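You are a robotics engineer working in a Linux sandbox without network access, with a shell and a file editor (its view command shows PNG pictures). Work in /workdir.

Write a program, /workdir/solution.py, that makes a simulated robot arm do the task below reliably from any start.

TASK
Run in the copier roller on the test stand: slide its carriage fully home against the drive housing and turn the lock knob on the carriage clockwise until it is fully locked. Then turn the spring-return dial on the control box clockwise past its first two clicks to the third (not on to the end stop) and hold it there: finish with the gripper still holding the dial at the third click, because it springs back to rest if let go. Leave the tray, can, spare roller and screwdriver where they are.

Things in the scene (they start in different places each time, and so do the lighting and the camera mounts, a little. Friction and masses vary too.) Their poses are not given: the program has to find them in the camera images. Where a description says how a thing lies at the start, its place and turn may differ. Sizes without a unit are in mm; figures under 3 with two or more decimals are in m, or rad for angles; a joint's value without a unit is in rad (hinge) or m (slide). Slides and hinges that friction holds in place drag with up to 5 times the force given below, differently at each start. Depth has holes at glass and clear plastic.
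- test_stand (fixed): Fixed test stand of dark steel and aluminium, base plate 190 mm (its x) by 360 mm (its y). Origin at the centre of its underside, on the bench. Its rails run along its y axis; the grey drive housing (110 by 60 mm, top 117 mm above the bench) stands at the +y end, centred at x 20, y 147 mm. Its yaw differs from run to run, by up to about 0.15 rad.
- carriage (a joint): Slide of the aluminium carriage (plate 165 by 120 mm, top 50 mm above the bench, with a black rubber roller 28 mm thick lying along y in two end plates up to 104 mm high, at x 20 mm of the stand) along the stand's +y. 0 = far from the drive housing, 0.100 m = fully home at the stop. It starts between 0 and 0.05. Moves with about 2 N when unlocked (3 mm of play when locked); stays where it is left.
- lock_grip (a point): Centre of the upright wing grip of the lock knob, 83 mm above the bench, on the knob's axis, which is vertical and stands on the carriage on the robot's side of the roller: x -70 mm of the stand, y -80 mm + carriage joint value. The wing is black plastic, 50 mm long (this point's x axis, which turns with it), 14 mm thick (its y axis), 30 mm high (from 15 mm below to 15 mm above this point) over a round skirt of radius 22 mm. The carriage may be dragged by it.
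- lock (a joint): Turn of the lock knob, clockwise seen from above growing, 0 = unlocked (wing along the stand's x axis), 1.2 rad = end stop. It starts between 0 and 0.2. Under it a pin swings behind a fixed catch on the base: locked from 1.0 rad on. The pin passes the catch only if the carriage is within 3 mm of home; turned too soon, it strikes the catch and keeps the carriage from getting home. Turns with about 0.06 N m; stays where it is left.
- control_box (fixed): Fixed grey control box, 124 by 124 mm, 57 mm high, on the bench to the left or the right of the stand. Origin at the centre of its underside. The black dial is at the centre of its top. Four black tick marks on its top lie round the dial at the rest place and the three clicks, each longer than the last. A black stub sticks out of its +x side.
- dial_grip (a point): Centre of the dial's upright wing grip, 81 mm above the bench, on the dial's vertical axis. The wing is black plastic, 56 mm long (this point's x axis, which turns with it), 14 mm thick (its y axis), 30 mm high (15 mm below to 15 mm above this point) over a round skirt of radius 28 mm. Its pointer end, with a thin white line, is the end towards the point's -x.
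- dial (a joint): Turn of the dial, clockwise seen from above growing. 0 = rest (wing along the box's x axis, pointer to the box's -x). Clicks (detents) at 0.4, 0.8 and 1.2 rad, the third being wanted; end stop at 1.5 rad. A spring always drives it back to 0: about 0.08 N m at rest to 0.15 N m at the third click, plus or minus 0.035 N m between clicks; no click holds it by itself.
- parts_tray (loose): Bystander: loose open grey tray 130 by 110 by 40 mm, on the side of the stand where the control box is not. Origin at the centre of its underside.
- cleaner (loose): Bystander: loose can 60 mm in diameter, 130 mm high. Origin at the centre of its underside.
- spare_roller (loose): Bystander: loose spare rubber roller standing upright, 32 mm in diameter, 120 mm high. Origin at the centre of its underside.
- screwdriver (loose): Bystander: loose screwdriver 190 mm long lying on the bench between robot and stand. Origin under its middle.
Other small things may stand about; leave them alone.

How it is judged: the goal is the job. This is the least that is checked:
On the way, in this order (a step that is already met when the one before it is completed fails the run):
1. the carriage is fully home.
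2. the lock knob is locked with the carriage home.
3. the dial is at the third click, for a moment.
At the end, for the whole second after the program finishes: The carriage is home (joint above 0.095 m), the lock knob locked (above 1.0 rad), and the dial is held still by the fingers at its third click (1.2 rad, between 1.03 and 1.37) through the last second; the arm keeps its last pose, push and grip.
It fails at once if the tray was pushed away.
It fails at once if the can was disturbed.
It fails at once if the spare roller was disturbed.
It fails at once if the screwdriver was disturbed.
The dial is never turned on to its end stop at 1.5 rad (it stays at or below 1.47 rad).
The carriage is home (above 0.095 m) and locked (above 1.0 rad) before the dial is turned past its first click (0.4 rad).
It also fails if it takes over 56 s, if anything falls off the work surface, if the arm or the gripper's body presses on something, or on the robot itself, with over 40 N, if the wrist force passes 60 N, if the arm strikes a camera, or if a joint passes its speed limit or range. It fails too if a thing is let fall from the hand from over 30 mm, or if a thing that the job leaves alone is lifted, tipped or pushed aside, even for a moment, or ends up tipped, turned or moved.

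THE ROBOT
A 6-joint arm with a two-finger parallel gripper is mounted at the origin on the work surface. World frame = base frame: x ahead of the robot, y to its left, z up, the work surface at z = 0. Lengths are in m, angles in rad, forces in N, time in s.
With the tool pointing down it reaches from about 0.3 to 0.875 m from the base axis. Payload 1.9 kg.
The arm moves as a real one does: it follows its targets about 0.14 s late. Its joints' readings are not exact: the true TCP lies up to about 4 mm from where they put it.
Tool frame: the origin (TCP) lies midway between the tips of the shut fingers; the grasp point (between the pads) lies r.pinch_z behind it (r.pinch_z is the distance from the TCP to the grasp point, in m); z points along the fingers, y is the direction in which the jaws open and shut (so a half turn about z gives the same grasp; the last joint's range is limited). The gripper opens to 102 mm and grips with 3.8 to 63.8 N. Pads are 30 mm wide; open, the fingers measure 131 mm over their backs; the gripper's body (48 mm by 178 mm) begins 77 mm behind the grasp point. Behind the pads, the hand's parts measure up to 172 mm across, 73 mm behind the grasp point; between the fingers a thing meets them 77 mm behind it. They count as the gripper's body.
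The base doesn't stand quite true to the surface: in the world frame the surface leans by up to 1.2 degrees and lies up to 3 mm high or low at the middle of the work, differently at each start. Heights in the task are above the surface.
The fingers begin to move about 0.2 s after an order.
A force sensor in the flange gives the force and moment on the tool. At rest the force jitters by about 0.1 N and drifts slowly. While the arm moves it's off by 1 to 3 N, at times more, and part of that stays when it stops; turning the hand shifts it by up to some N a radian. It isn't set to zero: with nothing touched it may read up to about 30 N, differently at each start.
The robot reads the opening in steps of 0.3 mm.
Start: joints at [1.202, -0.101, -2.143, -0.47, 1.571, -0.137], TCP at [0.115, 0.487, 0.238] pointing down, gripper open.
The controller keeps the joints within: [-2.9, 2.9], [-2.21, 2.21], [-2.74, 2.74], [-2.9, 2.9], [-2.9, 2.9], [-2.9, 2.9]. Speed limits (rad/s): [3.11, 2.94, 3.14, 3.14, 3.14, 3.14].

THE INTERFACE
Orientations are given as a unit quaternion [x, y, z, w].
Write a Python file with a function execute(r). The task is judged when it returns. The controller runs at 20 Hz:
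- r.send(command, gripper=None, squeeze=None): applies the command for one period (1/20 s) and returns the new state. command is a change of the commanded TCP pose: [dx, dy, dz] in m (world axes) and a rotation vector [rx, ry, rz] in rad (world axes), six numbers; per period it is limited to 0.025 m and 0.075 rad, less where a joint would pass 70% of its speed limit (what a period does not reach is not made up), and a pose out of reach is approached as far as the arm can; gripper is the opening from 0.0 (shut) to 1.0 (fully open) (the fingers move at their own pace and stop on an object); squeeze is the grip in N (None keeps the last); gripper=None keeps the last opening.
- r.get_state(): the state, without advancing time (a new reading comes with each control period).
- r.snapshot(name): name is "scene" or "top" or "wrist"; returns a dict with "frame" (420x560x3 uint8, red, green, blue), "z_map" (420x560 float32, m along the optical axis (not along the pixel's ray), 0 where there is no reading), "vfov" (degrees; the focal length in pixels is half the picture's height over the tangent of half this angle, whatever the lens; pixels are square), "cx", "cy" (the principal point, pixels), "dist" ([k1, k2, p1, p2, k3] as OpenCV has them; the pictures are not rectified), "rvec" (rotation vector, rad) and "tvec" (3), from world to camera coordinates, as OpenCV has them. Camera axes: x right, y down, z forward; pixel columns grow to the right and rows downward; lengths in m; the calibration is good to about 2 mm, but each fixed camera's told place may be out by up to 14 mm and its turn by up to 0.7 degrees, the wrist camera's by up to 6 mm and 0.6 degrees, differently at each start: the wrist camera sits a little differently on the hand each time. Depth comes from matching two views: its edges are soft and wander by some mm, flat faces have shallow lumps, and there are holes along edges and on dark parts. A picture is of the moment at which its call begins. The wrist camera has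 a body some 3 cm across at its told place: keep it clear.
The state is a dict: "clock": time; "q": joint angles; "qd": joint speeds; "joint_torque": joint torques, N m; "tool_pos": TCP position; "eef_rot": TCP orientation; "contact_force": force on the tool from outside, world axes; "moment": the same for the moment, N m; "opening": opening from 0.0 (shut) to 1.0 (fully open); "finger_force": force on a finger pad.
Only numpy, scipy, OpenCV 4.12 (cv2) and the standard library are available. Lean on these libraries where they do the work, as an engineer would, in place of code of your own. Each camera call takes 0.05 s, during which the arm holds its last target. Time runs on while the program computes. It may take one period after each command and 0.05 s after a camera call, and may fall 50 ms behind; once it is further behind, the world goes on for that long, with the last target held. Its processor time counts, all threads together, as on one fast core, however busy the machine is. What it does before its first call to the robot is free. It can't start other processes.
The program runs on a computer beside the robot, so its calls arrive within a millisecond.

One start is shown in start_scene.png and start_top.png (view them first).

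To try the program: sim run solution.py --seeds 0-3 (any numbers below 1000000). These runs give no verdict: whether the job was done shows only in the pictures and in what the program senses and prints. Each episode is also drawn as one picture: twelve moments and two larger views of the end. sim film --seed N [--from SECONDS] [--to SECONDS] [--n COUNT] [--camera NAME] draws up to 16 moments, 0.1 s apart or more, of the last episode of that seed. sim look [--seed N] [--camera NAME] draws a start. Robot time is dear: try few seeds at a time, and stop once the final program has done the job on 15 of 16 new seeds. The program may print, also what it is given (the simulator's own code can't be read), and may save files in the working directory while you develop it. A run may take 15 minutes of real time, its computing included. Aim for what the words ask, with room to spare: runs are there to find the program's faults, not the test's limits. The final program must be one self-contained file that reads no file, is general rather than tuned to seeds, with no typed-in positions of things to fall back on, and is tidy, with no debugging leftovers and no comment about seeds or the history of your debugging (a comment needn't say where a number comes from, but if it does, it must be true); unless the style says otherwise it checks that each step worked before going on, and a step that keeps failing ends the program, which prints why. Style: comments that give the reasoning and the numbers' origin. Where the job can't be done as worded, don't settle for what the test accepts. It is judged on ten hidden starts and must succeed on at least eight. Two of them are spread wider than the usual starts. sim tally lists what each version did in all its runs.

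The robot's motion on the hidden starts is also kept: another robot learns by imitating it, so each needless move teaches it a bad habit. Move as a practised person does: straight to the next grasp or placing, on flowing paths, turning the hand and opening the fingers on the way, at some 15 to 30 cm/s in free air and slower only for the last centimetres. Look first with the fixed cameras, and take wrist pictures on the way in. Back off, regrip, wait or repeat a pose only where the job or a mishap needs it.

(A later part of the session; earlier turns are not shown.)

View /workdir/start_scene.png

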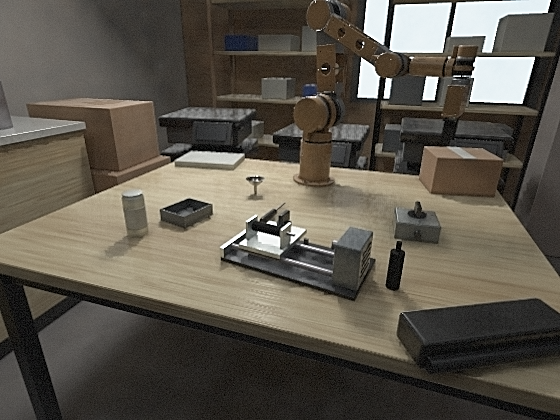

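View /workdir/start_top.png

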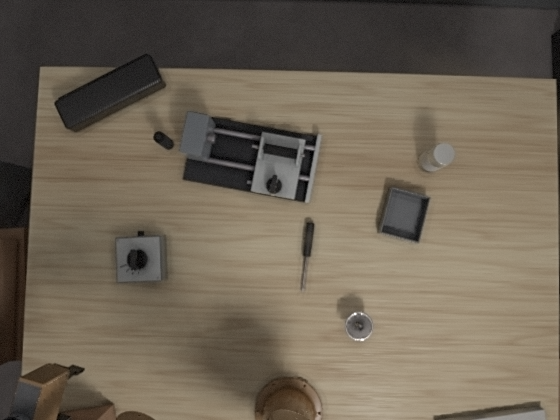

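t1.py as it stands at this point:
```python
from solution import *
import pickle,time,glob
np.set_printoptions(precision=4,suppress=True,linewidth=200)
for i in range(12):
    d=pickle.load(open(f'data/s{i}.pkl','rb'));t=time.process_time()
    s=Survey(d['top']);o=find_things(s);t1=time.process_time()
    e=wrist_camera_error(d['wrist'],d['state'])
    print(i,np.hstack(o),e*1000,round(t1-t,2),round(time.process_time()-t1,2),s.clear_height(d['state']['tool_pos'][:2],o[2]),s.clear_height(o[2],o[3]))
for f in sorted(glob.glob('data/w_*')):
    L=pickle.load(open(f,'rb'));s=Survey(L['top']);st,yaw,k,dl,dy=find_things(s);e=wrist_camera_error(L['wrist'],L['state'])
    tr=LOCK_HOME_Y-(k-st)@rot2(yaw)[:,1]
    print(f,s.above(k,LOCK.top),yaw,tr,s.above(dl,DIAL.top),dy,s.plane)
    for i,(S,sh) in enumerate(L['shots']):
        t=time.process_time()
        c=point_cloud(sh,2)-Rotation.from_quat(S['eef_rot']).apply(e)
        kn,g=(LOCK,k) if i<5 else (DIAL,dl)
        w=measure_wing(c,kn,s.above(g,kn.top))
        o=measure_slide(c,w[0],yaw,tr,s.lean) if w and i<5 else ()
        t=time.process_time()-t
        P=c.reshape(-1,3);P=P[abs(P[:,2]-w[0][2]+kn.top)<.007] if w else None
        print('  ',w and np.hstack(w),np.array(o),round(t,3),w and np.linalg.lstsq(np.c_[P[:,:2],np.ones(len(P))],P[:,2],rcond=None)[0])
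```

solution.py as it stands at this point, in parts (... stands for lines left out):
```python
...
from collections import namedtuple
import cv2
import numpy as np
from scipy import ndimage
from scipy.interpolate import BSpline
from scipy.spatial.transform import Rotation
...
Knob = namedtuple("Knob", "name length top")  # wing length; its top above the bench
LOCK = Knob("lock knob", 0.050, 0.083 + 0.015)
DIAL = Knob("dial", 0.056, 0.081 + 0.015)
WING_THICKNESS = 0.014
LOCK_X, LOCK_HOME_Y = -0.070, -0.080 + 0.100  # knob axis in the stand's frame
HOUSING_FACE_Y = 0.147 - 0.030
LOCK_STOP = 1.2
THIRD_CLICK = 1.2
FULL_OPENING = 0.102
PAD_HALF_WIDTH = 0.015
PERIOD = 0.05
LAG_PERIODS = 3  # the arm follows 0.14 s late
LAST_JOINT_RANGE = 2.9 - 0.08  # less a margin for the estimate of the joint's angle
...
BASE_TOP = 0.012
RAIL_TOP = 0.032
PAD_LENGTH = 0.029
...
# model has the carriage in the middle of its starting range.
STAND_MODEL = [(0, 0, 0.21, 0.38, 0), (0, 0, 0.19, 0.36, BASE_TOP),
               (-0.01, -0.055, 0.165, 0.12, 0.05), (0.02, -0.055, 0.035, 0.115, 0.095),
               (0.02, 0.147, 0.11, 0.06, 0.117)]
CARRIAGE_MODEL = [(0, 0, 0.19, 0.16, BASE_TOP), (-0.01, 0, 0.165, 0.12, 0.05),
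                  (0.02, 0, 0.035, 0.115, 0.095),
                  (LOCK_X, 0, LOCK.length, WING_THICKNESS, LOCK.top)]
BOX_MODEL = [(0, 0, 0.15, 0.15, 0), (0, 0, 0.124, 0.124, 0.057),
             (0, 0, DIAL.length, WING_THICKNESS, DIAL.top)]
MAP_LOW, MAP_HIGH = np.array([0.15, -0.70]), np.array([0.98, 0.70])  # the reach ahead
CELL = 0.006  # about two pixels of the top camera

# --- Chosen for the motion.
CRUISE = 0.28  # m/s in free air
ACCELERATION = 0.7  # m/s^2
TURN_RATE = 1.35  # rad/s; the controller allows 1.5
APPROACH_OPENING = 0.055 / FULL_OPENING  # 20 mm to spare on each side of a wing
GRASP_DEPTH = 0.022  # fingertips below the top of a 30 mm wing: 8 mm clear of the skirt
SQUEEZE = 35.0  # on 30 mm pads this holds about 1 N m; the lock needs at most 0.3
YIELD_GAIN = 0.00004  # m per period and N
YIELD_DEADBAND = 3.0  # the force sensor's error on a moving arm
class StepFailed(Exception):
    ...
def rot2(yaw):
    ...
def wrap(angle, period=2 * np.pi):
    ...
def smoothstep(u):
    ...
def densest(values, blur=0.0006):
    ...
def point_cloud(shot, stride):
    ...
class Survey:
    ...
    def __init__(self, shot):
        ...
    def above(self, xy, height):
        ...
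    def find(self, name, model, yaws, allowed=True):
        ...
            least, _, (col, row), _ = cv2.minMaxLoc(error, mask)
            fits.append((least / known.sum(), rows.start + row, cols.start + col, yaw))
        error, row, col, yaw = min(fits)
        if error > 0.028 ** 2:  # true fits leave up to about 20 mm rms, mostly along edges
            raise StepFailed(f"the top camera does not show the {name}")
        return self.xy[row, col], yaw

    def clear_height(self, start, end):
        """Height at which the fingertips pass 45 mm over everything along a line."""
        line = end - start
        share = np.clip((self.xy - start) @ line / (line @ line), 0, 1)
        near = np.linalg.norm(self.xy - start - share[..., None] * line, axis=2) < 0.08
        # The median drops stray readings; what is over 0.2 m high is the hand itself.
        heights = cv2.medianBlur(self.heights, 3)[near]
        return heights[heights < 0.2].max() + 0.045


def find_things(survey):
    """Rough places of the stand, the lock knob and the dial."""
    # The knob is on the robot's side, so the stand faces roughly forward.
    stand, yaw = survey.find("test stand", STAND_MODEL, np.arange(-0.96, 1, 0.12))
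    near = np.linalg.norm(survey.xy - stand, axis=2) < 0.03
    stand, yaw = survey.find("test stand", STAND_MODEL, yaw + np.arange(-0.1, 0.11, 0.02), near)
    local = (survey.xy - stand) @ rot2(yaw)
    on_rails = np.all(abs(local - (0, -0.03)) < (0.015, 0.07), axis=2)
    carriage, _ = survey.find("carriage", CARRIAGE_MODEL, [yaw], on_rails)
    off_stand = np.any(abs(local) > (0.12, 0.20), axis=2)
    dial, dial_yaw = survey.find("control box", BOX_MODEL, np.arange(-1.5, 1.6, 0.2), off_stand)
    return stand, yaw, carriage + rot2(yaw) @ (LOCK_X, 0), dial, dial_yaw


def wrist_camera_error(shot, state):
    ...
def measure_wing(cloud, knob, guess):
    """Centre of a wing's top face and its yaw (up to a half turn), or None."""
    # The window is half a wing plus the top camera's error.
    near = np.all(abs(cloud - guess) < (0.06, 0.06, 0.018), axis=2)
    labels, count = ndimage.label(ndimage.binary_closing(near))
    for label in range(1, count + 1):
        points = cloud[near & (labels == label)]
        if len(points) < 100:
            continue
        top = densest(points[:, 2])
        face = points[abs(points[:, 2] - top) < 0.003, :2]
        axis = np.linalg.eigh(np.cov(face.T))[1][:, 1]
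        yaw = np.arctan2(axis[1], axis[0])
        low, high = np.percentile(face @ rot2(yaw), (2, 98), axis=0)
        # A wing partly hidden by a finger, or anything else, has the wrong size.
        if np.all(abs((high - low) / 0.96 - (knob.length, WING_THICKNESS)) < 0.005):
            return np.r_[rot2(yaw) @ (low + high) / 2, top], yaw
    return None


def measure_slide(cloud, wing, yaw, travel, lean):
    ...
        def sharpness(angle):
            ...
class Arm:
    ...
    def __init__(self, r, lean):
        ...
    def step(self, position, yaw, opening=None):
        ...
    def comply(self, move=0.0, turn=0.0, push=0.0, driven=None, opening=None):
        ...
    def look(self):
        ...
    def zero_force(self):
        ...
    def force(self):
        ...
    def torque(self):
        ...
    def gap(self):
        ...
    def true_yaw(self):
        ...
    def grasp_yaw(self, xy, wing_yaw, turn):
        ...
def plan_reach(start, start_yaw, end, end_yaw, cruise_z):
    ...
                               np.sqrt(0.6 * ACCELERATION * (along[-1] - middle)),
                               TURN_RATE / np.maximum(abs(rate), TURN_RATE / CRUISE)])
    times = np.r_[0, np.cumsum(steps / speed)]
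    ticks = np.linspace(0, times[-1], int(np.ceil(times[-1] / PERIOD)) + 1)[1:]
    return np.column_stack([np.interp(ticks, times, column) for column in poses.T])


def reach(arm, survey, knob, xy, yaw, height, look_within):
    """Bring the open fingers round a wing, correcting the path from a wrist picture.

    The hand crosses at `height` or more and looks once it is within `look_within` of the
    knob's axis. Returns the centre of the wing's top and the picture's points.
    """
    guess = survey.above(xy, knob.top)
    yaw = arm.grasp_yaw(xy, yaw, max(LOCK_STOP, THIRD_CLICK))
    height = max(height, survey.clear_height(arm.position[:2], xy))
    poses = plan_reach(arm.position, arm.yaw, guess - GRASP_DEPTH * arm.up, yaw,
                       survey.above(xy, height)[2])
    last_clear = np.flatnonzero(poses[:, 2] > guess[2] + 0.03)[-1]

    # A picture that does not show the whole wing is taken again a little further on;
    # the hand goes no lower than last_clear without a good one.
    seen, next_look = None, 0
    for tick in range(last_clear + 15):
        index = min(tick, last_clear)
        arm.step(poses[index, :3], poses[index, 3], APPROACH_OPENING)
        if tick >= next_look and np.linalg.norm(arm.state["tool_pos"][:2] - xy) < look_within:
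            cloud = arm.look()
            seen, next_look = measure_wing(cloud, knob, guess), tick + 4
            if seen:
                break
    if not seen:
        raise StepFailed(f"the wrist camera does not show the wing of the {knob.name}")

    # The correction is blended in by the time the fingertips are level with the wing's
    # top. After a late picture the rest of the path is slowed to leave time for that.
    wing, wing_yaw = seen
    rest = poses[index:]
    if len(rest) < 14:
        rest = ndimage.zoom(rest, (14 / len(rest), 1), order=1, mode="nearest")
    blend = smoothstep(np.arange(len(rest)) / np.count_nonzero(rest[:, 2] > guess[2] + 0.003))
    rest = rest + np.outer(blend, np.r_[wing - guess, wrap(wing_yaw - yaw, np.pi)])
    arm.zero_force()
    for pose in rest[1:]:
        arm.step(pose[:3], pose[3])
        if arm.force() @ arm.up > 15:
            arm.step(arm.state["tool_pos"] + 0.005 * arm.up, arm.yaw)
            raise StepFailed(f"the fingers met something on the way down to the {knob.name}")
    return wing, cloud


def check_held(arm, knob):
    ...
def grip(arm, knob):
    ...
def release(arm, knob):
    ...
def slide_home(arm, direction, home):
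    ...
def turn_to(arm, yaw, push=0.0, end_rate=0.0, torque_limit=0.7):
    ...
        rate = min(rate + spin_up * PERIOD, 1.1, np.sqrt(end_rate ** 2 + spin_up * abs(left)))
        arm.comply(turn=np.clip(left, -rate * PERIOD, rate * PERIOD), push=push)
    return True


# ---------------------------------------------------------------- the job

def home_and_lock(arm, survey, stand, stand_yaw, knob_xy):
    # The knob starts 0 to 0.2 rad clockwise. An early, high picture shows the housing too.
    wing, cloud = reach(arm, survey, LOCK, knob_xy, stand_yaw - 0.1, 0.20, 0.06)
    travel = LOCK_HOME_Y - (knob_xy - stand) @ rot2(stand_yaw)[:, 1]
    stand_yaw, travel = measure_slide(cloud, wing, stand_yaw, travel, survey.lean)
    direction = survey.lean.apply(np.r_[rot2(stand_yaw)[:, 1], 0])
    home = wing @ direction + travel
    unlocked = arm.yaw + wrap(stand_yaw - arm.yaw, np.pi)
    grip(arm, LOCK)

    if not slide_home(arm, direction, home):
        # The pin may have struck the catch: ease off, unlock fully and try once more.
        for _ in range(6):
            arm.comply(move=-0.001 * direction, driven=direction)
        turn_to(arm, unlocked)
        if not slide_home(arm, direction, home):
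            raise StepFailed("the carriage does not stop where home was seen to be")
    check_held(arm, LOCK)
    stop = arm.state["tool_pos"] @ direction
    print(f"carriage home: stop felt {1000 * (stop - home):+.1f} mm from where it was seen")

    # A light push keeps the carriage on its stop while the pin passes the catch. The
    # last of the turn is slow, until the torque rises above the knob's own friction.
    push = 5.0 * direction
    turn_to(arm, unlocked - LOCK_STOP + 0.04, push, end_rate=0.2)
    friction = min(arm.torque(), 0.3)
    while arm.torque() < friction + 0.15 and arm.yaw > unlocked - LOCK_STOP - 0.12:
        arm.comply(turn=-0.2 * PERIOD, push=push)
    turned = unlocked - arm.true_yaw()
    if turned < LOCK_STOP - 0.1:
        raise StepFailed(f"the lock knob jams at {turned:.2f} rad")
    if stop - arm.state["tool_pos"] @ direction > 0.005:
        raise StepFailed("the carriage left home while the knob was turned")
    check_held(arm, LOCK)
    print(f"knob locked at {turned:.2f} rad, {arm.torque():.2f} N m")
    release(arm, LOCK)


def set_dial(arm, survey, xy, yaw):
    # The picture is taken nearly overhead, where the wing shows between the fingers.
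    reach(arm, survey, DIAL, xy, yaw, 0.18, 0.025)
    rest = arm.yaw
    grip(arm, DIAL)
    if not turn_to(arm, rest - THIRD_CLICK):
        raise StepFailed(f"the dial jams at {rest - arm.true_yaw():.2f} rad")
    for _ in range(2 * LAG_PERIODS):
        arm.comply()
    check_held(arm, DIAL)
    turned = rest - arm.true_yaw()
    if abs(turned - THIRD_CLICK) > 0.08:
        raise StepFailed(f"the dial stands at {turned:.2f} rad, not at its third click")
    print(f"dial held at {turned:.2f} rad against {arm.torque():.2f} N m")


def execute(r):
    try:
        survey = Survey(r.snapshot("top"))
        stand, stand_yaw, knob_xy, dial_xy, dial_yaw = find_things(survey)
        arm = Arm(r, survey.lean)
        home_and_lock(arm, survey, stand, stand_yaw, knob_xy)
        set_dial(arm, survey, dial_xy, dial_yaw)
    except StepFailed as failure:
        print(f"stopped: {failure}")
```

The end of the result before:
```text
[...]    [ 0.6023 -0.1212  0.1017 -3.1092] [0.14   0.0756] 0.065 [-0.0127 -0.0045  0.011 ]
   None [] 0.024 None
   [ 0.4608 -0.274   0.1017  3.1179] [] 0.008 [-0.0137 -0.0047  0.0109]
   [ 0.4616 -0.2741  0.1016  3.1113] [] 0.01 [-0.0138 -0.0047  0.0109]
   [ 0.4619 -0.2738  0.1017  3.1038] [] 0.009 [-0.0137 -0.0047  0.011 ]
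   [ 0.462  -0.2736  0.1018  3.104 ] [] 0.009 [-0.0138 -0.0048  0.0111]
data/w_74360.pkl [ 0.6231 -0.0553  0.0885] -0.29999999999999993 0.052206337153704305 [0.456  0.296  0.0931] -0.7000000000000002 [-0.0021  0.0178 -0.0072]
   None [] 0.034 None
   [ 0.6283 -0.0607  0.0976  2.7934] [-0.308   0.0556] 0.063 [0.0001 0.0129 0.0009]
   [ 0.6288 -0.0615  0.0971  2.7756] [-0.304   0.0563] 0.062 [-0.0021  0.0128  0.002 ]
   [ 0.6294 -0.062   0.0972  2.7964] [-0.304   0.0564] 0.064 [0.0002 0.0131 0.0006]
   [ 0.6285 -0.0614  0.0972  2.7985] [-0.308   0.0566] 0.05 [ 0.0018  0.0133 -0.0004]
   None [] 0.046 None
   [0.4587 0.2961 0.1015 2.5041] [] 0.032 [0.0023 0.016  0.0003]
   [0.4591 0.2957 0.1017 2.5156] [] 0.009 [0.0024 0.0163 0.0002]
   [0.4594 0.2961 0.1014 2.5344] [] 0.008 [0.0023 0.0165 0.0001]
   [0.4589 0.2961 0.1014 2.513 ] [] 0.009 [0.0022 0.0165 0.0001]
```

```bash
cd /workdir; python3 - <<'E'
import re
s=open('solution.py').read()
def rep(a,b):
    global s
    assert s.count(a)==1,a
    s=s.replace(a,b)
a=s.index("\n    def clear_height");b=s.index("\n\ndef find_things")
s=s[:a]+s[b:]
rep("    height = max(height, survey.clear_height(arm.position[:2], xy))\n","")
rep("at `height` or more and looks once it is within `look_within` of the\n    knob's axis.","at `height` and looks once it is within `look_within` of the\n    knob's axis.")
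rep('''BOX_MODEL = [(0, 0, 0.15, 0.15, 0), (0, 0, 0.124, 0.124, 0.057),
             (0, 0, DIAL.length, WING_THICKNESS, DIAL.top)]
''','''BOX_MODEL = [(0, 0, 0.15, 0.15, 0), (0, 0, 0.124, 0.124, 0.057),
             (0, 0, WING_THICKNESS, WING_THICKNESS, DIAL.top)]
DIAL_MODEL = [(0, 0, 0.08, 0.08, 0.057), (0, 0, DIAL.length, WING_THICKNESS, DIAL.top)]
''')
rep('''    dial, dial_yaw = survey.find("control box", BOX_MODEL, np.arange(-1.5, 1.6, 0.2), off_stand)
''','''    # The square box gives its yaw only up to a quarter turn; the wing settles that.
    box, box_yaw = survey.find("control box", BOX_MODEL, np.arange(12) * np.pi / 24, off_stand)
    on_box = np.linalg.norm(survey.xy - box, axis=2) < 0.015
    dial, dial_yaw = survey.find("dial", DIAL_MODEL, [box_yaw, box_yaw - np.pi / 2], on_box)
''')
a=s.index("    # The window is half a wing");b=s.index("    labels, count")
s=s[:a]+'''    # The guess may be 25 mm out. Around it the wing is the highest thing, and covers
    # a tenth or more of the area.
    offset = cloud - guess
    around = np.all(abs(offset) < (0.035, 0.035, 0.028), axis=2)
    if not around.any():
        return None
    level = np.percentile(offset[around, 2], 96)
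    near = np.all(abs(offset - (0, 0, level)) < (0.06, 0.06, 0.008), axis=2)
'''+s[b:]
rep('''def reach(arm, survey, knob, xy, yaw, height, look_within):''','''def reach(arm, knob, guess, yaw, height, look_within):''')
rep('''    guess = survey.above(xy, knob.top)
''','''    xy = guess[:2]
''')
rep("survey.above(xy, height)[2])","guess[2] - knob.top + height)")
rep('''knob_xy):
    # The knob''','''knob_xy):
    """Returns how far the top camera was out at the knob."""
    guess = survey.above(knob_xy, LOCK.top)
    # The knob''')
rep("reach(arm, survey, LOCK, knob_xy,","reach(arm, LOCK, guess,")
rep("    release(arm, LOCK)\n","    release(arm, LOCK)\n    return wing - guess\n")
rep("def set_dial(arm, survey, xy, yaw):\n","def set_dial(arm, guess, yaw):\n    # The fingertips cross 50 mm over the tallest thing, the 130 mm can.\n")
rep("reach(arm, survey, DIAL, xy,","reach(arm, DIAL, guess,")
rep("        home_and_lock(arm","        survey_error = home_and_lock(arm")
rep("set_dial(arm, survey, dial_xy, dial_yaw)","set_dial(arm, survey.above(dial_xy, DIAL.top) + survey_error, dial_yaw)")
open('solution.py','w').write(s)
E
sed -i 's/,s.clear_height.*$/)/' t1.py; python3 t1.py | cut -c1-130
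cat > tail.py <<'E'

import pickle,sys
_execute=execute
class Spy:
    def __init__(s,r): s.r=r;s.log=[];s.shots=[]
    def get_state(s): return s.r.get_state()
    def snapshot(s,n):
        st=s.r.get_state();d=s.r.snapshot(n);s.shots.append((n,st,d));return d
    def send(s,c,g=None,q=None):
        st=s.r.send(c,g,q);f=sys._getframe(2)
        if f.f_code.co_name=='comply': f=f.f_back
        s.log.append((f.f_code.co_name,c,st));return st
def execute(r):
    s=Spy(r);_execute(s)
    for _ in range(20): s.log.append(('end',np.zeros(6),r.send(np.zeros(6))))
    s.snapshot('wrist');s.snapshot('top')
    f='data/r_%d.pkl'%(int(abs(s.shots[0][2]['tvec'][0])*1e7)%100000);print(f)
    pickle.dump((s.log,s.shots),open(f,'wb'))
E
cat > show.py <<'E'
import pickle,sys,numpy as np
from scipy.spatial.transform import Rotation as R
np.set_printoptions(precision=1,suppress=True,linewidth=200,floatmode='fixed')
log,sh=pickle.load(open(sys.argv[1],'rb'));t0,t1=map(float,sys.argv[2:4])
p=sh[1][1]['tool_pos'].copy();s0=log[0][2]
for n,c,s in log:
    p+=c[:3];x=R.from_quat(s['eef_rot']).apply([1,0,0])
    if t0<=s['clock']<=t1: print(f"{s['clock']:.2f} {n[:7]:7}",s['tool_pos']*1e3,(p-s['tool_pos'])*1e3,f"{np.arctan2(x[1],x[0]):.3f}",s['contact_force']-s0['contact_force'],f"{(s['moment']-s0['moment'])[2]:.2f} g{s['opening']*102:.1f} {s['finger_force']:.0f}")
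E
cat solution.py tail.py > dbg.py; sim run dbg.py --seeds 3; python3 show.py data/r_12247.pkl 2.4 30
```

```text
0 [ 0.624   0.074   0.32    0.5816 -0.002   0.552  -0.298   0.    ] [-2.9623  2.4288 -2.4641] 0.16 0.07
1 [ 0.504   0.158   0.38    0.451   0.09    0.552  -0.316   0.1309] [-3.245  -3.7187 -0.3459] 0.44 0.06
2 [ 0.69    0.02   -0.16    0.6209  0.0012  0.486  -0.286  -0.1309] [-4.4641  1.6281  0.6206] 0.44 0.07
3 [ 0.624   0.062   0.08    0.5542  0.0204  0.54   -0.316   0.6545] [-0.0959  0.812  -2.7083] 0.44 0.07
4 [ 0.654  -0.052   0.12    0.5905 -0.1144  0.456  -0.268   0.    ] [0.5681 0.9556 4.4028] 0.44 0.07
5 [ 0.702  -0.046  -0.3     0.6231 -0.0553  0.456   0.296  -0.6545] [4.0848 2.4142 1.9072] 0.43 0.06
6 [ 0.606  -0.004   0.38    0.559  -0.078   0.48    0.416  -0.1309] [-0.8221  2.3601 -4.2329] 0.45 0.06
7 [ 0.498   0.104  -0.22    0.4297  0.0653  0.57   -0.394   0.1309] [-0.7702 -0.9008 -1.6125] 0.43 0.06
8 [ 0.516  -0.016  -0.32    0.4316 -0.06    0.498   0.296   0.1309] [-1.8697 -1.5815 -0.9754] 0.44 0.06
9 [ 0.72   -0.076  -0.38    0.643  -0.086   0.45    0.458   0.2618] [-0.0916  3.0478 -1.8369] 0.43 0.05
10 [ 0.582  -0.046  -0.04    0.5121 -0.1032  0.432  -0.382  -0.1309] [-3.7255 -3.2351  2.8   ] 0.43 0.05
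11 [ 0.474   0.092   0.      0.404   0.044   0.546   0.386  -0.5236] [-5.0843  2.6264  1.9581] 0.43 0.05
data/w_12247.pkl [0.5542 0.0204 0.099 ] 0.08000000000000011 0.05588486142689433 [ 0.54   -0.316   0.0974] 0.6544984694978736 [ 0.0
   [ 0.5553  0.0308  0.0971 -3.1319] [0.056  0.0558] 0.065 [ 0.0199  0.009  -0.0114]
   [0.5564 0.0295 0.0976 3.1401] [0.056  0.0565] 0.064 [ 0.0186  0.0079 -0.0107]
   [ 0.5563  0.0286  0.0976 -3.1375] [0.056  0.0572] 0.063 [ 0.0188  0.0082 -0.0107]
   [0.5558 0.0289 0.0976 3.1402] [0.056  0.0569] 0.063 [ 0.0184  0.0078 -0.0105]
   [0.5563 0.0285 0.0975 3.1388] [0.056  0.0571] 0.063 [ 0.0189  0.0081 -0.0107]
   None [] 0.038 None
   [ 0.5433 -0.3082  0.0934 -2.502 ] [] 0.009 [ 0.0156  0.0038 -0.0094]
   [ 0.5427 -0.3082  0.0933 -2.5384] [] 0.009 [ 0.0154  0.0034 -0.0095]
   [ 0.5425 -0.3083  0.0934 -2.508 ] [] 0.009 [ 0.0154  0.0033 -0.0095]
   [ 0.5428 -0.3082  0.0934 -2.5052] [] 0.009 [ 0.0155  0.0032 -0.0097]
data/w_55595.pkl [ 0.5905 -0.1144  0.0922] 0.12000000000000012 0.07432993957984235 [ 0.456  -0.268   0.0922] 0.0 [-0.0147 -0.0002 
   [ 0.6016 -0.1195  0.1012 -3.1083] [0.144  0.0744] 0.052 [-0.0124 -0.0054  0.0105]
   [ 0.6017 -0.1207  0.1015 -3.0918] [0.14   0.0755] 0.063 [-0.0128 -0.0051  0.0107]
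   [ 0.6014 -0.1213  0.1017 -3.0927] [0.136 0.076] 0.063 [-0.0119 -0.0043  0.0104]
   [ 0.6022 -0.1212  0.1016 -3.105 ] [0.14   0.0757] 0.063 [-0.0126 -0.0045  0.0109]
   [ 0.6023 -0.1212  0.1017 -3.1092] [0.14   0.0756] 0.064 [-0.0127 -0.0045  0.011 ]
   None [] 0.046 None
   [ 0.4608 -0.274   0.1016  3.1179] [] 0.01 [-0.0137 -0.0047  0.0109]
   [ 0.4616 -0.2741  0.1016  3.1113] [] 0.01 [-0.0138 -0.0047  0.0109]
   [ 0.4619 -0.2738  0.1018  3.1038] [] 0.009 [-0.0137 -0.0047  0.011 ]
   [ 0.462  -0.2736  0.1018  3.104 ] [] 0.01 [-0.0138 -0.0048  0.011 ]
data/w_74360.pkl [ 0.6231 -0.0553  0.0885] -0.29999999999999993 0.052206337153704305 [0.456  0.296  0.0931] -0.6544984694978736 [-
   None [] 0.034 None
   [ 0.6283 -0.0607  0.0976  2.7934] [-0.308   0.0556] 0.063 [0.0001 0.0129 0.0009]
   [ 0.6288 -0.0615  0.0971  2.7751] [-0.304   0.0563] 0.063 [-0.0021  0.0128  0.002 ]
   [ 0.6294 -0.062   0.0971  2.7976] [-0.304   0.0564] 0.063 [0.0002 0.0131 0.0006]
   [ 0.6285 -0.0614  0.0972  2.7991] [-0.308   0.0566] 0.063 [ 0.0018  0.0133 -0.0004]
   None [] 0.046 None
   [0.4587 0.2961 0.1015 2.5041] [] 0.035 [0.0023 0.016  0.0003]
   [0.4591 0.2957 0.1017 2.5156] [] 0.009 [0.0024 0.0163 0.0002]
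   [0.4594 0.2961 0.1014 2.5344] [] 0.01 [0.0023 0.0165 0.0001]
   [0.4589 0.2961 0.1014 2.513 ] [] 0.01 [0.0022 0.0165 0.0001]
seed 3: ran (13.52 s, 0.12 s of it while the program computed)
  peaks (forces smoothed over 0.04 s; joint_speed as a share of its limit): {'wrist_N': 55.42, 'joint_speed': 0.59}
  printed:
    carriage home: stop felt -0.5 mm from where it was seen
    knob locked at 1.21 rad, 0.56 N m
    stopped: the dial jams at 0.03 rad
    data/r_12247.pkl
seed 3 drawn, picture: /workdir/pics/film_16_3.png
1 run
2.42 reach   [477.0 102.7 201.9] [ 24.6 -25.2  -5.4] 0.169 [ 0.8 -3.4  0.3] 0.02 g55.0 0
2.48 reach   [486.3  92.8 200.4] [ 24.0 -24.4  -5.8] 0.137 [ 0.6 -3.2 -0.4] 0.02 g55.0 0
2.52 reach   [495.4  83.1 198.7] [ 23.1 -23.4  -6.5] 0.105 [-0.4 -3.1  0.1] 0.03 g55.0 0
2.58 reach   [504.3  73.7 196.8] [ 22.0 -22.2  -7.7] 0.075 [ 0.3 -2.7 -1.2] 0.02 g55.0 0
2.62 reach   [512.7  64.8 194.6] [ 20.6 -20.6  -9.8] 0.046 [ 1.5 -2.9 -1.7] 0.03 g55.0 0
2.73 reach   [526.8  49.3 188.3] [ 12.4 -11.1 -10.1] 0.000 [ 2.2 -3.6 -0.7] 0.03 g55.0 0
2.77 reach   [531.2  44.3 184.9] [ 12.2 -10.1 -14.9] -0.013 [ 1.2 -3.4 -0.1] 0.03 g55.0 0
2.83 reach   [536.0  40.0 181.4] [ 10.6  -8.4 -20.1] -0.023 [ 0.4 -2.4  0.6] 0.03 g55.0 0
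2.88 reach   [540.7  36.1 176.3] [  8.3  -6.0 -23.7] -0.029 [ 0.7 -4.2  0.5] 0.04 g55.0 0
2.92 reach   [544.5  33.0 168.9] [  6.4  -3.7 -24.7] -0.031 [ 0.6 -3.5 -0.5] 0.04 g55.0 0
2.98 reach   [547.2  30.7 160.1] [  5.2  -1.7 -24.0] -0.029 [ 0.7 -3.6 -1.3] 0.03 g55.0 0
3.02 reach   [549.6  29.2 151.4] [  3.9  -0.2 -23.1] -0.026 [ 0.9 -3.7 -0.4] 0.04 g55.0 0
3.08 reach   [551.4  28.5 142.9] [  3.0   0.7 -21.8] -0.021 [-0.6 -3.8 -0.1] 0.04 g55.0 0
3.12 reach   [552.6  28.2 134.8] [  2.4   1.3 -20.4] -0.015 [-0.4 -2.8 -0.8] 0.02 g55.0 0
3.17 reach   [553.6  28.2 127.1] [  1.9   1.6 -18.9] -0.010 [ 0.6 -1.8 -0.9] 0.04 g55.0 0
3.23 reach   [554.4  28.1 120.1] [  1.5   1.8 -17.5] -0.005 [ 0.6 -4.0 -0.5] 0.03 g55.0 0
3.27 reach   [555.1  28.1 113.7] [  1.0   1.9 -16.1] -0.001 [ 0.4 -2.1 -0.9] 0.04 g55.0 0
3.33 reach   [555.5  28.1 107.7] [  0.7   1.7 -14.7] 0.002 [ 0.3 -3.5 -0.3] 0.02 g55.0 0
3.38 reach   [555.8  28.1 102.2] [  0.5   1.6 -13.2] 0.004 [ 0.5 -3.2 -0.8] 0.03 g55.0 0
3.42 reach   [556.0  28.1  97.4] [  0.3   1.6 -11.9] 0.005 [-0.1 -2.8 -0.4] 0.03 g55.0 0
3.48 reach   [556.1  28.2  93.1] [  0.2   1.5 -10.6] 0.006 [ 1.1 -2.6 -0.1] 0.03 g55.0 0
3.52 reach   [556.3  28.4  89.3] [ 0.0  1.3 -9.2] 0.006 [ 0.6 -3.0 -0.6] 0.03 g55.0 0
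3.58 reach   [556.4  28.7  85.9] [-0.1  1.0 -7.9] 0.007 [-0.1 -2.5 -0.2] 0.03 g55.0 0
3.62 reach   [556.4  29.0  83.0] [-0.1  0.6 -6.4] 0.008 [ 0.3 -3.4 -1.2] 0.03 g55.0 0
3.67 reach   [556.5  29.3  80.7] [-0.1  0.3 -5.0] 0.008 [-0.2 -3.3 -1.0] 0.02 g55.0 0
3.73 reach   [556.5  29.6  78.9] [-0.1  0.1 -3.6] 0.009 [ 0.4 -2.4 -0.5] 0.04 g55.0 0
3.77 grip    [556.4  29.8  77.6] [-0.1 -0.1 -2.3] 0.009 [ 0.6 -2.7 -0.5] 0.03 g55.0 0
3.83 grip    [556.5  29.9  76.8] [-0.1 -0.2 -1.6] 0.009 [ 0.5 -2.7 -0.6] 0.04 g55.0 0
3.88 grip    [556.6  30.0  76.6] [-0.2 -0.3 -1.3] 0.009 [ 0.3 -2.7 -0.6] 0.03 g55.0 0
3.92 grip    [556.7  30.0  76.5] [-0.3 -0.3 -1.3] 0.009 [ 0.6 -2.4 -0.2] 0.03 g55.0 0
3.98 grip    [556.8  30.1  76.6] [-0.4 -0.4 -1.4] 0.010 [ 0.3 -2.6 -0.2] 0.03 g48.6 0
4.03 grip    [556.8  30.1  76.7] [-0.5 -0.4 -1.5] 0.010 [ 0.4 -2.6 -0.4] 0.04 g36.3 0
4.08 grip    [556.8  30.1  76.7] [-0.5 -0.4 -1.5] 0.010 [ 0.2 -2.4 -0.3] 0.03 g22.3 0
4.12 grip    [556.8  29.7  76.7] [-0.4 -0.1 -1.5] 0.010 [-1.3 -6.0  3.5] -0.13 g14.0 35
4.17 grip    [556.8  29.7  76.7] [-0.5 -0.1 -1.4] 0.010 [-2.6 -6.9  5.0] -0.09 g14.0 35
4.22 slide_h [556.8  29.7  76.7] [-0.6  0.8 -1.3] 0.010 [-2.8 -6.8  4.7] -0.11 g14.0 35
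4.28 slide_h [556.8  29.7  76.7] [-0.8  2.5 -1.2] 0.009 [-2.5 -7.3  4.9] -0.09 g14.0 35
4.33 slide_h [556.8  29.8  76.7] [-1.0  5.1 -1.1] 0.009 [ -1.7 -10.3   3.8] -0.01 g14.0 35
4.38 slide_h [556.8  30.4  76.7] [-1.2  7.9 -1.1] 0.008 [ -0.3 -11.7   3.0] 0.11 g14.0 35
4.42 slide_h [556.7  32.2  76.7] [-1.4 10.5 -1.1] 0.008 [ -0.4 -11.3   3.0] 0.18 g14.0 35
4.47 slide_h [556.5  35.0  76.7] [-1.6 12.9 -1.1] 0.008 [  0.5 -11.1   3.3] 0.19 g14.0 35
4.53 slide_h [556.3  38.8  76.8] [-1.7 15.1 -1.1] 0.007 [  2.7 -11.6   1.8] 0.19 g14.0 35
4.58 slide_h [556.0  43.5  76.8] [-1.8 15.9 -1.2] 0.007 [  6.2 -10.9  -1.5] 0.19 g14.0 35
4.62 slide_h [555.7  48.8  76.9] [-1.7 15.5 -1.3] 0.008 [10.5 -9.7 -7.0] 0.16 g14.0 35
4.67 slide_h [555.4  54.4  76.9] [-1.3 14.3 -1.5] 0.008 [ 12.3 -10.2 -10.1] 0.06 g14.0 35
4.72 slide_h [555.1  59.7  76.9] [-1.0 12.8 -1.9] 0.008 [ 8.3 -9.8 -5.4] -0.01 g14.0 35
4.78 slide_h [555.0  64.4  76.9] [-0.8 11.3 -2.0] 0.009 [ -0.6 -10.8   3.3] -0.11 g14.0 35
4.83 slide_h [554.9  68.6  76.8] [-0.9  9.8 -1.9] 0.009 [ -9.1 -10.3  13.4] -0.15 g14.0 35
4.88 slide_h [554.7  72.3  76.8] [-1.2  8.1 -1.4] 0.009 [-12.7 -10.6  16.9] -0.17 g14.0 35
4.92 slide_h [554.5  75.4  76.8] [-1.5  6.5 -0.9] 0.009 [ -8.5 -11.3  12.3] -0.17 g14.0 35
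4.97 slide_h [554.3  77.8  76.9] [-1.7  4.7 -0.5] 0.009 [ -1.8 -10.2   5.7] -0.14 g14.0 35
5.03 slide_h [554.1  79.6  77.0] [-1.6  3.5 -0.5] 0.009 [  9.1 -10.1  -4.7] -0.13 g14.0 35
5.08 slide_h [553.9  80.8  77.1] [-1.2  2.9 -0.7] 0.009 [ 19.4  -9.9 -15.2] -0.10 g14.0 35
5.12 slide_h [553.9  81.6  77.1] [-0.5  2.8 -1.3] 0.009 [ 21.6  -9.4 -18.5] -0.06 g14.0 35
5.17 slide_h [553.8  82.2  77.1] [ 0.1  2.9 -1.9] 0.009 [ 18.5  -9.8 -17.9] -0.00 g14.0 35
5.22 slide_h [554.0  82.7  77.0] [ 0.6  2.9 -2.4] 0.009 [  3.2 -10.6  -1.4] 0.02 g14.0 35
5.28 slide_h [554.2  83.4  76.8] [ 0.3  2.9 -2.2] 0.009 [-18.2 -11.3  23.1] -0.01 g14.0 35
5.33 slide_h [554.4  84.0  76.7] [-0.5  2.8 -1.4] 0.009 [-25.7 -12.3  32.4] -0.09 g14.0 35
5.38 slide_h [554.4  84.8  76.7] [-1.2  2.6 -0.6] 0.009 [-25.3 -12.3  30.4] -0.11 g14.0 35
5.42 slide_h [554.2  85.4  76.8] [-1.7  2.5  0.1] 0.009 [-16.7 -11.5  19.2] -0.12 g14.0 35
5.47 slide_h [554.0  85.5  77.0] [-2.2  3.0  0.6] 0.009 [  3.4 -14.0  -4.1] -0.08 g14.0 35
5.53 slide_h [553.7  85.5  77.1] [-1.9  3.6  0.3] 0.008 [ 23.2 -14.7 -25.5] 0.02 g14.0 35
5.58 slide_h [553.5  85.5  77.2] [-1.0  4.2 -0.5] 0.008 [ 29.3 -15.4 -31.3] 0.13 g14.0 35
5.62 slide_h [553.4  85.6  77.2] [-0.3  4.8 -1.2] 0.007 [ 31.1 -16.9 -32.1] 0.21 g14.0 35
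5.67 turn_to [553.5  85.6  77.2] [ 0.2  4.6 -1.9] 0.007 [ 24.5 -19.3 -20.6] 0.23 g14.0 35
5.72 turn_to [553.8  85.6  77.0] [ 0.7  4.2 -2.3] 0.004 [  2.2 -21.9   4.1] 0.18 g14.0 35
5.78 turn_to [554.0  85.6  76.8] [ 0.5  3.7 -2.0] -0.005 [-17.7 -23.4  25.7] 0.13 g14.0 35
5.83 turn_to [554.3  85.6  76.7] [-0.3  3.3 -1.2] -0.021 [-24.6 -23.5  32.3] 0.13 g14.0 35
5.88 turn_to [554.3  85.5  76.7] [-0.9  3.0 -0.4] -0.045 [-26.6 -23.3  31.9] 0.12 g14.0 35
5.92 turn_to [554.2  85.5  76.8] [-1.4  2.7  0.2] -0.079 [-21.1 -23.3  20.7] 0.13 g14.0 35
5.97 turn_to [554.0  85.4  76.9] [-1.8  2.3  0.6] -0.122 [  0.2 -21.6  -0.4] 0.19 g14.0 35
6.03 turn_to [553.7  85.3  77.1] [-1.6  2.0  0.4] -0.170 [ 19.1 -19.1 -22.8] 0.25 g14.0 35
6.08 turn_to [553.5  85.1  77.2] [-0.8  1.8 -0.4] -0.221 [ 28.3 -17.6 -31.1] 0.26 g14.0 35
6.12 turn_to [553.4  85.0  77.2] [-0.1  1.6 -1.1] -0.275 [ 27.1 -16.5 -31.0] 0.25 g14.0 35
6.17 turn_to [553.5  84.9  77.1] [ 0.5  1.5 -1.8] -0.329 [ 20.9 -15.9 -19.6] 0.25 g14.0 35
6.22 turn_to [553.7  84.8  76.9] [ 1.0  1.4 -2.3] -0.383 [  1.5 -16.2   0.5] 0.21 g14.0 35
6.28 turn_to [553.9  84.7  76.8] [ 0.8  1.2 -2.0] -0.437 [-20.0 -18.0  25.4] 0.18 g14.0 35
6.33 turn_to [554.1  84.6  76.7] [ 0.0  1.0 -1.2] -0.492 [-29.8 -18.7  35.0] 0.18 g14.0 35
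6.38 turn_to [554.1  84.5  76.7] [-0.7  0.9 -0.5] -0.546 [-32.6 -18.2  35.9] 0.18 g14.0 35
6.42 turn_to [553.9  84.4  76.7] [-1.2  0.8  0.2] -0.601 [-26.6 -18.1  27.0] 0.20 g14.0 35
6.47 turn_to [553.6  84.2  76.9] [-1.6  0.6  0.7] -0.656 [ -6.8 -16.2   4.6] 0.22 g14.0 35
6.53 turn_to [553.3  84.1  77.1] [-1.5  0.5  0.7] -0.711 [ 13.6 -13.5 -19.2] 0.23 g14.0 35
6.58 turn_to [553.0  84.0  77.2] [-0.8  0.4 -0.1] -0.766 [ 27.4 -11.3 -32.5] 0.23 g14.0 35
6.62 turn_to [553.0  83.9  77.2] [-0.0  0.4 -0.9] -0.820 [ 27.0  -9.5 -31.6] 0.22 g14.0 35
6.67 turn_to [553.0  83.8  77.1] [ 0.6  0.5 -1.6] -0.871 [ 20.4 -10.1 -23.5] 0.22 g14.0 35
6.72 turn_to [553.1  83.8  77.0] [ 1.1  0.4 -2.2] -0.918 [  5.0 -10.9  -4.3] 0.22 g14.0 35
6.78 turn_to [553.3  83.8  76.7] [ 1.0  0.3 -2.1] -0.959 [-19.1 -13.5  22.9] 0.22 g14.0 35
6.83 turn_to [553.4  83.8  76.6] [ 0.2  0.1 -1.2] -0.996 [-36.9 -15.0  40.6] 0.23 g14.0 35
6.88 turn_to [553.4  83.7  76.6] [-0.4  0.0 -0.4] -1.028 [-39.9 -15.0  42.3] 0.23 g14.0 35
6.92 turn_to [553.3  83.7  76.7] [-1.0 -0.1  0.1] -1.055 [-31.3 -14.5  30.1] 0.24 g14.0 35
6.97 home_an [553.0  83.7  76.9] [-1.4 -0.2  0.6] -1.074 [ -9.5 -12.5   6.2] 0.22 g14.0 35
7.03 home_an [552.7  83.6  77.1] [-1.4 -0.3  0.6] -1.088 [ 12.5 -10.9 -17.8] 0.22 g14.0 35
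7.08 home_an [552.5  83.5  77.2] [-0.8 -0.3 -0.1] -1.101 [ 26.2  -9.1 -31.9] 0.21 g14.0 35
7.12 home_an [552.4  83.5  77.2] [-0.1 -0.3 -0.9] -1.112 [ 28.8  -7.8 -34.3] 0.20 g14.0 35
7.17 home_an [552.4  83.5  77.2] [ 0.5 -0.3 -1.6] -1.122 [ 25.7  -7.3 -28.2] 0.20 g14.0 35
7.22 home_an [552.6  83.5  77.0] [ 1.0 -0.3 -2.2] -1.132 [ 12.2  -7.3 -11.3] 0.23 g14.0 35
7.28 home_an [552.8  83.5  76.8] [ 1.1 -0.4 -2.3] -1.142 [-13.1  -9.1  15.8] 0.23 g14.0 35
7.33 home_an [553.1  83.5  76.6] [ 0.4 -0.4 -1.6] -1.151 [-32.6 -10.6  37.5] 0.55 g14.0 35
7.38 release [553.1  83.5  76.6] [-0.4 -0.6 -0.9] -1.160 [-36.9 -10.6  41.4] 0.79 g14.0 35
7.42 release [553.1  83.5  76.7] [-1.0 -0.8 -0.2] -1.167 [-33.4  -9.9  32.6] 0.96 g14.0 35
7.47 release [552.8  83.5  76.8] [-1.4 -0.9  0.4] -1.171 [-16.4  -9.2  14.3] 1.06 g14.0 35
7.53 release [552.5  83.5  77.0] [-1.7 -1.1  0.6] -1.173 [ 5.6 -8.3 -9.5] 1.10 g14.0 35
7.58 release [552.1  84.1  77.3] [-1.2 -1.9  0.0] -1.178 [-1.2 -4.4 -1.1] 0.06 g20.7 0
7.62 release [551.7  84.1  77.8] [-0.7 -1.9 -0.4] -1.178 [-1.1 -4.2 -1.1] 0.07 g32.6 0
7.67 reach   [551.5  84.0  78.1] [-0.5 -1.8  0.8] -1.178 [-1.1 -4.1 -0.3] 0.07 g45.6 0
7.72 reach   [551.2  83.8  78.3] [-0.3 -1.6  3.6] -1.178 [-1.2 -4.4 -0.7] 0.08 g51.6 0
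7.78 reach   [550.8  83.5  78.8] [ 0.2 -1.3  7.9] -1.179 [-1.3 -4.4 -1.6] 0.07 g54.0 0
7.83 reach   [550.0  83.2  80.3] [ 0.9 -1.2 13.1] -1.179 [-1.3 -4.4 -1.3] 0.07 g54.6 0
7.88 reach   [549.3  83.0  83.4] [ 1.7 -1.2 18.2] -1.179 [-1.4 -4.5 -1.4] 0.07 g55.0 0
7.92 reach   [549.1  82.8  88.7] [ 1.8 -1.6 22.8] -1.179 [-1.9 -4.1 -0.9] 0.08 g55.0 0
7.97 reach   [549.3  82.6  96.1] [ 1.7 -2.5 27.1] -1.180 [-1.9 -3.3 -2.1] 0.06 g55.0 0
8.03 reach   [549.4  82.1 105.2] [ 1.4 -4.3 31.2] -1.177 [-2.0 -3.6 -0.2] 0.06 g55.0 0
8.07 reach   [549.6  81.2 116.0] [ 1.2 -7.3 33.8] -1.167 [-0.8 -3.9 -1.5] 0.06 g55.0 0
8.12 reach   [549.8  79.4 128.2] [  0.8 -12.2  33.7] -1.144 [-1.5 -3.9 -0.7] 0.05 g55.0 0
8.18 reach   [550.3  76.3 141.5] [  0.1 -19.6  29.4] -1.105 [-1.0 -4.1 -1.4] 0.06 g55.0 0
8.22 reach   [550.9  71.0 154.7] [ -0.8 -27.2  21.1] -1.053 [-1.7 -2.4 -0.2] 0.06 g55.0 0
8.28 reach   [551.6  62.9 166.3] [ -1.8 -32.8  11.8] -0.994 [-2.5 -1.3  1.0] 0.06 g55.0 0
8.32 reach   [552.0  52.2 174.8] [ -2.5 -35.9   4.4] -0.932 [-0.7 -3.2  1.0] 0.06 g55.0 0
8.38 reach   [551.9  39.6 179.7] [ -2.7 -37.2  -0.1] -0.868 [-0.5 -4.1  0.9] 0.07 g55.0 0
8.43 reach   [551.5  26.0 182.0] [ -2.7 -37.4  -2.4] -0.803 [-0.7 -4.7  0.5] 0.06 g55.0 0
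8.47 reach   [551.2  11.9 182.9] [ -2.7 -37.3  -3.3] -0.738 [-0.3 -3.7  0.7] 0.06 g55.0 0
8.53 reach   [550.6  -2.1 182.8] [ -2.4 -37.1  -3.1] -0.672 [ 0.3 -3.8 -0.6] 0.05 g55.0 0
8.57 reach   [550.0 -16.2 182.4] [ -2.1 -37.0  -2.8] -0.605 [ 1.1 -3.6 -0.9] 0.06 g55.0 0
8.62 reach   [549.3 -30.1 182.2] [ -1.7 -36.9  -2.5] -0.539 [-0.1 -3.1 -0.2] 0.05 g55.0 0
8.68 reach   [548.5 -43.9 181.8] [ -1.2 -36.9  -2.2] -0.472 [-0.1 -3.3  0.4] 0.06 g55.0 0
8.72 reach   [548.1 -57.8 181.7] [ -1.1 -37.0  -2.1] -0.405 [ 0.9 -2.9 -1.7] 0.05 g55.0 0
8.78 reach   [547.8 -71.7 181.8] [ -1.1 -37.0  -2.1] -0.338 [-0.3 -2.4 -0.9] 0.04 g55.0 0
8.82 reach   [547.5 -85.5 181.8] [ -1.1 -37.0  -2.2] -0.271 [-0.9 -2.7 -1.2] 0.05 g55.0 0
8.88 reach   [547.2 -99.4 181.8] [ -1.1 -37.0  -2.2] -0.204 [-0.4 -3.8 -0.5] 0.04 g55.0 0
8.93 reach   [ 546.9 -113.3  181.8] [ -1.1 -37.0  -2.1] -0.137 [ 1.5 -3.8 -0.9] 0.04 g55.0 0
8.97 reach   [ 546.6 -127.2  181.8] [ -1.1 -37.0  -2.1] -0.070 [ 3.1 -3.6 -0.7] 0.04 g55.0 0
9.03 reach   [ 546.2 -141.0  181.8] [ -1.1 -37.0  -2.1] -0.003 [ 2.0 -2.1 -0.9] 0.03 g55.0 0
9.07 reach   [ 545.9 -154.9  181.8] [ -1.1 -37.0  -2.1] 0.064 [ 1.2 -1.3 -0.7] 0.04 g55.0 0
9.12 reach   [ 545.6 -168.8  181.8] [ -1.1 -37.0  -2.1] 0.131 [ 1.3 -3.3 -0.8] 0.03 g55.0 0
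9.18 reach   [ 545.3 -182.7  181.8] [ -1.1 -36.6  -2.2] 0.198 [ 1.6 -2.7  0.4] 0.04 g55.0 0
9.22 reach   [ 545.0 -196.5  181.8] [ -1.1 -35.7  -2.3] 0.264 [ 0.8 -1.7 -0.8] 0.03 g55.0 0
9.28 reach   [ 544.7 -210.1  181.8] [ -1.0 -34.6  -2.7] 0.329 [-0.1 -2.6 -1.0] 0.02 g55.0 0
9.32 reach   [ 544.4 -223.3  181.6] [ -1.0 -33.2  -3.6] 0.392 [-0.2 -3.7 -0.5] 0.02 g55.0 0
9.38 reach   [ 544.1 -236.2  181.3] [ -1.0 -31.6  -5.2] 0.453 [-0.5 -1.5 -0.2] 0.03 g55.0 0
9.43 reach   [ 543.9 -248.4  180.7] [ -1.0 -29.7  -7.8] 0.509 [-0.4 -1.9  0.3] 0.03 g55.0 0
9.47 reach   [ 543.5 -260.0  179.2] [ -0.8 -27.0 -11.7] 0.557 [ 0.8 -2.9  0.7] 0.01 g55.0 0
9.53 reach   [ 543.2 -270.7  176.4] [ -0.6 -23.0 -16.1] 0.594 [ 0.4 -2.2  0.9] 0.03 g55.0 0
9.57 reach   [ 543.0 -280.4  172.4] [ -0.6 -17.8 -20.3] 0.619 [ 0.7 -2.7  1.0] 0.02 g55.0 0
9.62 reach   [ 542.9 -288.4  166.7] [ -0.5 -12.9 -22.8] 0.634 [ 0.7 -2.3  0.8] 0.01 g55.0 0
9.72 reach   [ 541.6 -297.8  151.3] [  0.8  -5.6 -15.5] 0.647 [ 0.9 -2.5 -1.6] 0.01 g55.0 0
9.78 reach   [ 541.6 -300.0  145.5] [  0.8  -4.9 -17.8] 0.650 [ 0.4 -1.4 -0.6] 0.02 g55.0 0
9.82 reach   [ 542.6 -302.1  140.7] [ -0.1  -4.0 -20.7] 0.652 [ 0.9 -2.0  0.1] 0.01 g55.0 0
9.88 reach   [ 543.4 -303.7  134.9] [ -0.7  -3.2 -22.1] 0.652 [ 1.0 -2.1  0.6] 0.01 g55.0 0
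9.93 reach   [ 543.7 -304.9  127.8] [ -0.8  -2.6 -21.8] 0.652 [ 1.7 -2.1  0.9] 0.00 g55.0 0
9.97 reach   [ 543.6 -305.7  120.2] [ -0.7  -2.2 -20.2] 0.651 [ 0.8 -1.9 -1.2] 0.01 g55.0 0
10.03 reach   [ 543.5 -306.3  112.7] [ -0.5  -1.9 -18.1] 0.650 [ 0.7 -0.8 -1.2] 0.02 g55.0 0
10.07 reach   [ 543.4 -306.6  105.8] [ -0.4  -1.7 -15.8] 0.649 [ 1.4 -0.8 -1.2] 0.01 g55.0 0
10.12 reach   [ 543.4 -306.9   99.8] [ -0.4  -1.5 -14.0] 0.649 [ 0.6 -1.2 -0.6] 0.01 g55.0 0
10.18 reach   [ 543.4 -307.2   94.5] [ -0.4  -1.3 -12.4] 0.649 [ 0.6 -1.9 -0.5] 0.01 g55.0 0
10.22 reach   [ 543.5 -307.4   90.0] [ -0.5  -1.1 -11.0] 0.649 [ 1.2 -2.2 -0.4] 0.00 g55.0 0
10.28 reach   [ 543.4 -307.6   86.0] [-0.5 -0.9 -9.6] 0.648 [ 1.3 -2.3 -0.6] 0.00 g55.0 0
10.32 reach   [ 543.4 -307.7   82.5] [-0.4 -0.8 -8.2] 0.648 [ 0.1 -1.9 -0.8] 0.02 g55.0 0
10.38 reach   [ 543.4 -307.8   79.5] [-0.4 -0.7 -6.8] 0.648 [ 0.5 -1.4 -1.0] 0.02 g55.0 0
10.43 reach   [ 543.3 -307.9   77.0] [-0.3 -0.6 -5.3] 0.648 [-0.2 -1.8 -1.0] 0.01 g55.0 0
10.47 reach   [ 543.3 -307.9   75.1] [-0.3 -0.6 -4.1] 0.648 [-0.0 -2.0 -0.8] 0.01 g55.0 0
10.53 grip    [ 543.2 -307.9   73.7] [-0.2 -0.6 -2.6] 0.647 [ 0.4 -1.3 -0.4] 0.01 g55.0 0
10.57 grip    [ 543.2 -308.0   72.8] [-0.2 -0.6 -1.7] 0.647 [ 0.5 -1.2 -0.6] 0.01 g55.0 0
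10.62 grip    [ 543.2 -308.0   72.4] [-0.3 -0.5 -1.4] 0.647 [ 0.7 -1.4 -0.9] 0.02 g55.0 0
10.68 grip    [ 543.3 -308.1   72.4] [-0.3 -0.4 -1.3] 0.647 [ 0.7 -1.5 -0.6] 0.01 g55.0 0
10.72 grip    [ 543.4 -308.2   72.5] [-0.4 -0.4 -1.4] 0.647 [ 1.1 -1.6 -0.9] 0.03 g48.6 0
10.78 grip    [ 543.4 -308.2   72.5] [-0.4 -0.3 -1.5] 0.647 [ 0.7 -1.5 -0.6] 0.01 g36.3 0
10.82 grip    [ 543.4 -308.2   72.5] [-0.4 -0.3 -1.5] 0.647 [ 0.8 -1.7 -0.4] 0.01 g22.3 0
10.88 grip    [ 543.4 -308.2   72.5] [-0.4 -0.4 -1.5] 0.646 [-2.2  0.4  3.3] -0.47 g14.0 35
10.93 grip    [ 543.4 -308.1   72.5] [-0.5 -0.3 -1.4] 0.646 [-2.2  0.9  4.0] -0.37 g14.0 35
10.97 turn_to [ 543.4 -308.1   72.5] [-0.5 -0.3 -1.3] 0.646 [-1.9  0.7  3.9] -0.37 g14.0 35
11.03 turn_to [ 543.4 -308.2   72.5] [-0.6 -0.2 -1.2] 0.644 [-1.5  0.4  4.3] -0.26 g14.0 35
11.07 turn_to [ 543.4 -308.2   72.5] [-0.6 -0.2 -1.1] 0.636 [-2.1  0.0  4.3] 0.19 g14.0 35
11.12 turn_to [ 543.4 -308.2   72.5] [-0.6 -0.2 -1.0] 0.622 [-1.5 -0.8  4.3] 0.80 g14.0 35
11.18 end     [ 543.4 -308.2   72.5] [-0.6 -0.1 -1.1] 0.598 [-0.5 -2.1  3.1] 1.14 g14.0 35
11.22 end     [ 543.4 -308.2   72.5] [-0.7 -0.2 -1.1] 0.578 [ 0.1 -3.2  2.7] 1.12 g14.0 35
11.28 end     [ 543.3 -308.2   72.5] [-0.6 -0.1 -1.1] 0.564 [ 1.0 -3.6  1.1] 0.88 g14.0 35
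11.32 end     [ 543.4 -308.2   72.5] [-0.6 -0.1 -1.0] 0.556 [ 1.9 -4.4  0.4] 0.54 g14.0 35
11.38 end     [ 543.3 -308.2   72.5] [-0.6 -0.1 -1.0] 0.551 [ 2.5 -4.3  0.8] 0.35 g14.0 35
11.43 end     [ 543.3 -308.2   72.5] [-0.6 -0.1 -1.1] 0.549 [ 2.7 -4.7  0.6] 0.24 g14.0 35
11.47 end     [ 543.3 -308.2   72.5] [-0.6 -0.1 -1.1] 0.548 [ 3.1 -4.8  0.6] 0.18 g14.0 35
11.53 end     [ 543.3 -308.2   72.5] [-0.6 -0.1 -1.0] 0.547 [ 3.6 -5.2  0.7] 0.16 g14.0 35
11.57 end     [ 543.3 -308.2   72.5] [-0.6 -0.1 -1.1] 0.547 [ 3.7 -4.8  1.0] 0.15 g14.0 35
11.62 end     [ 543.3 -308.2   72.5] [-0.6 -0.1 -1.0] 0.547 [ 4.4 -4.6  1.1] 0.13 g14.0 35
11.68 end     [ 543.3 -308.2   72.5] [-0.6 -0.1 -1.1] 0.547 [ 5.2 -5.5 -0.0] 0.15 g14.0 35
11.72 end     [ 543.3 -308.2   72.5] [-0.6 -0.1 -1.0] 0.547 [ 6.0 -5.8 -0.5] 0.12 g14.0 35
11.78 end     [ 543.3 -308.2   72.5] [-0.6 -0.1 -1.1] 0.547 [ 6.0 -5.7 -0.7] 0.13 g14.0 35
11.82 end     [ 543.3 -308.2   72.5] [-0.6 -0.1 -1.0] 0.547 [ 6.0 -5.7 -0.7] 0.13 g14.0 35
11.88 end     [ 543.3 -308.2   72.5] [-0.6 -0.1 -1.1] 0.547 [ 5.9 -5.8 -0.7] 0.13 g14.0 35
11.93 end     [ 543.3 -308.2   72.5] [-0.6 -0.1 -1.0] 0.547 [ 6.0 -5.8 -0.8] 0.13 g14.0 35
11.97 end     [ 543.3 -308.2   72.5] [-0.6 -0.1 -1.1] 0.547 [ 6.0 -5.8 -0.9] 0.14 g14.0 35
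12.03 end     [ 543.3 -308.2   72.5] [-0.6 -0.1 -1.1] 0.547 [ 5.8 -5.8 -0.7] 0.14 g14.0 35
12.07 end     [ 543.3 -308.2   72.5] [-0.6 -0.1 -1.0] 0.547 [ 6.1 -5.9 -0.8] 0.13 g14.0 35
12.12 end     [ 543.3 -308.2   72.5] [-0.6 -0.1 -1.1] 0.547 [ 5.7 -5.8 -0.8] 0.13 g14.0 35
```

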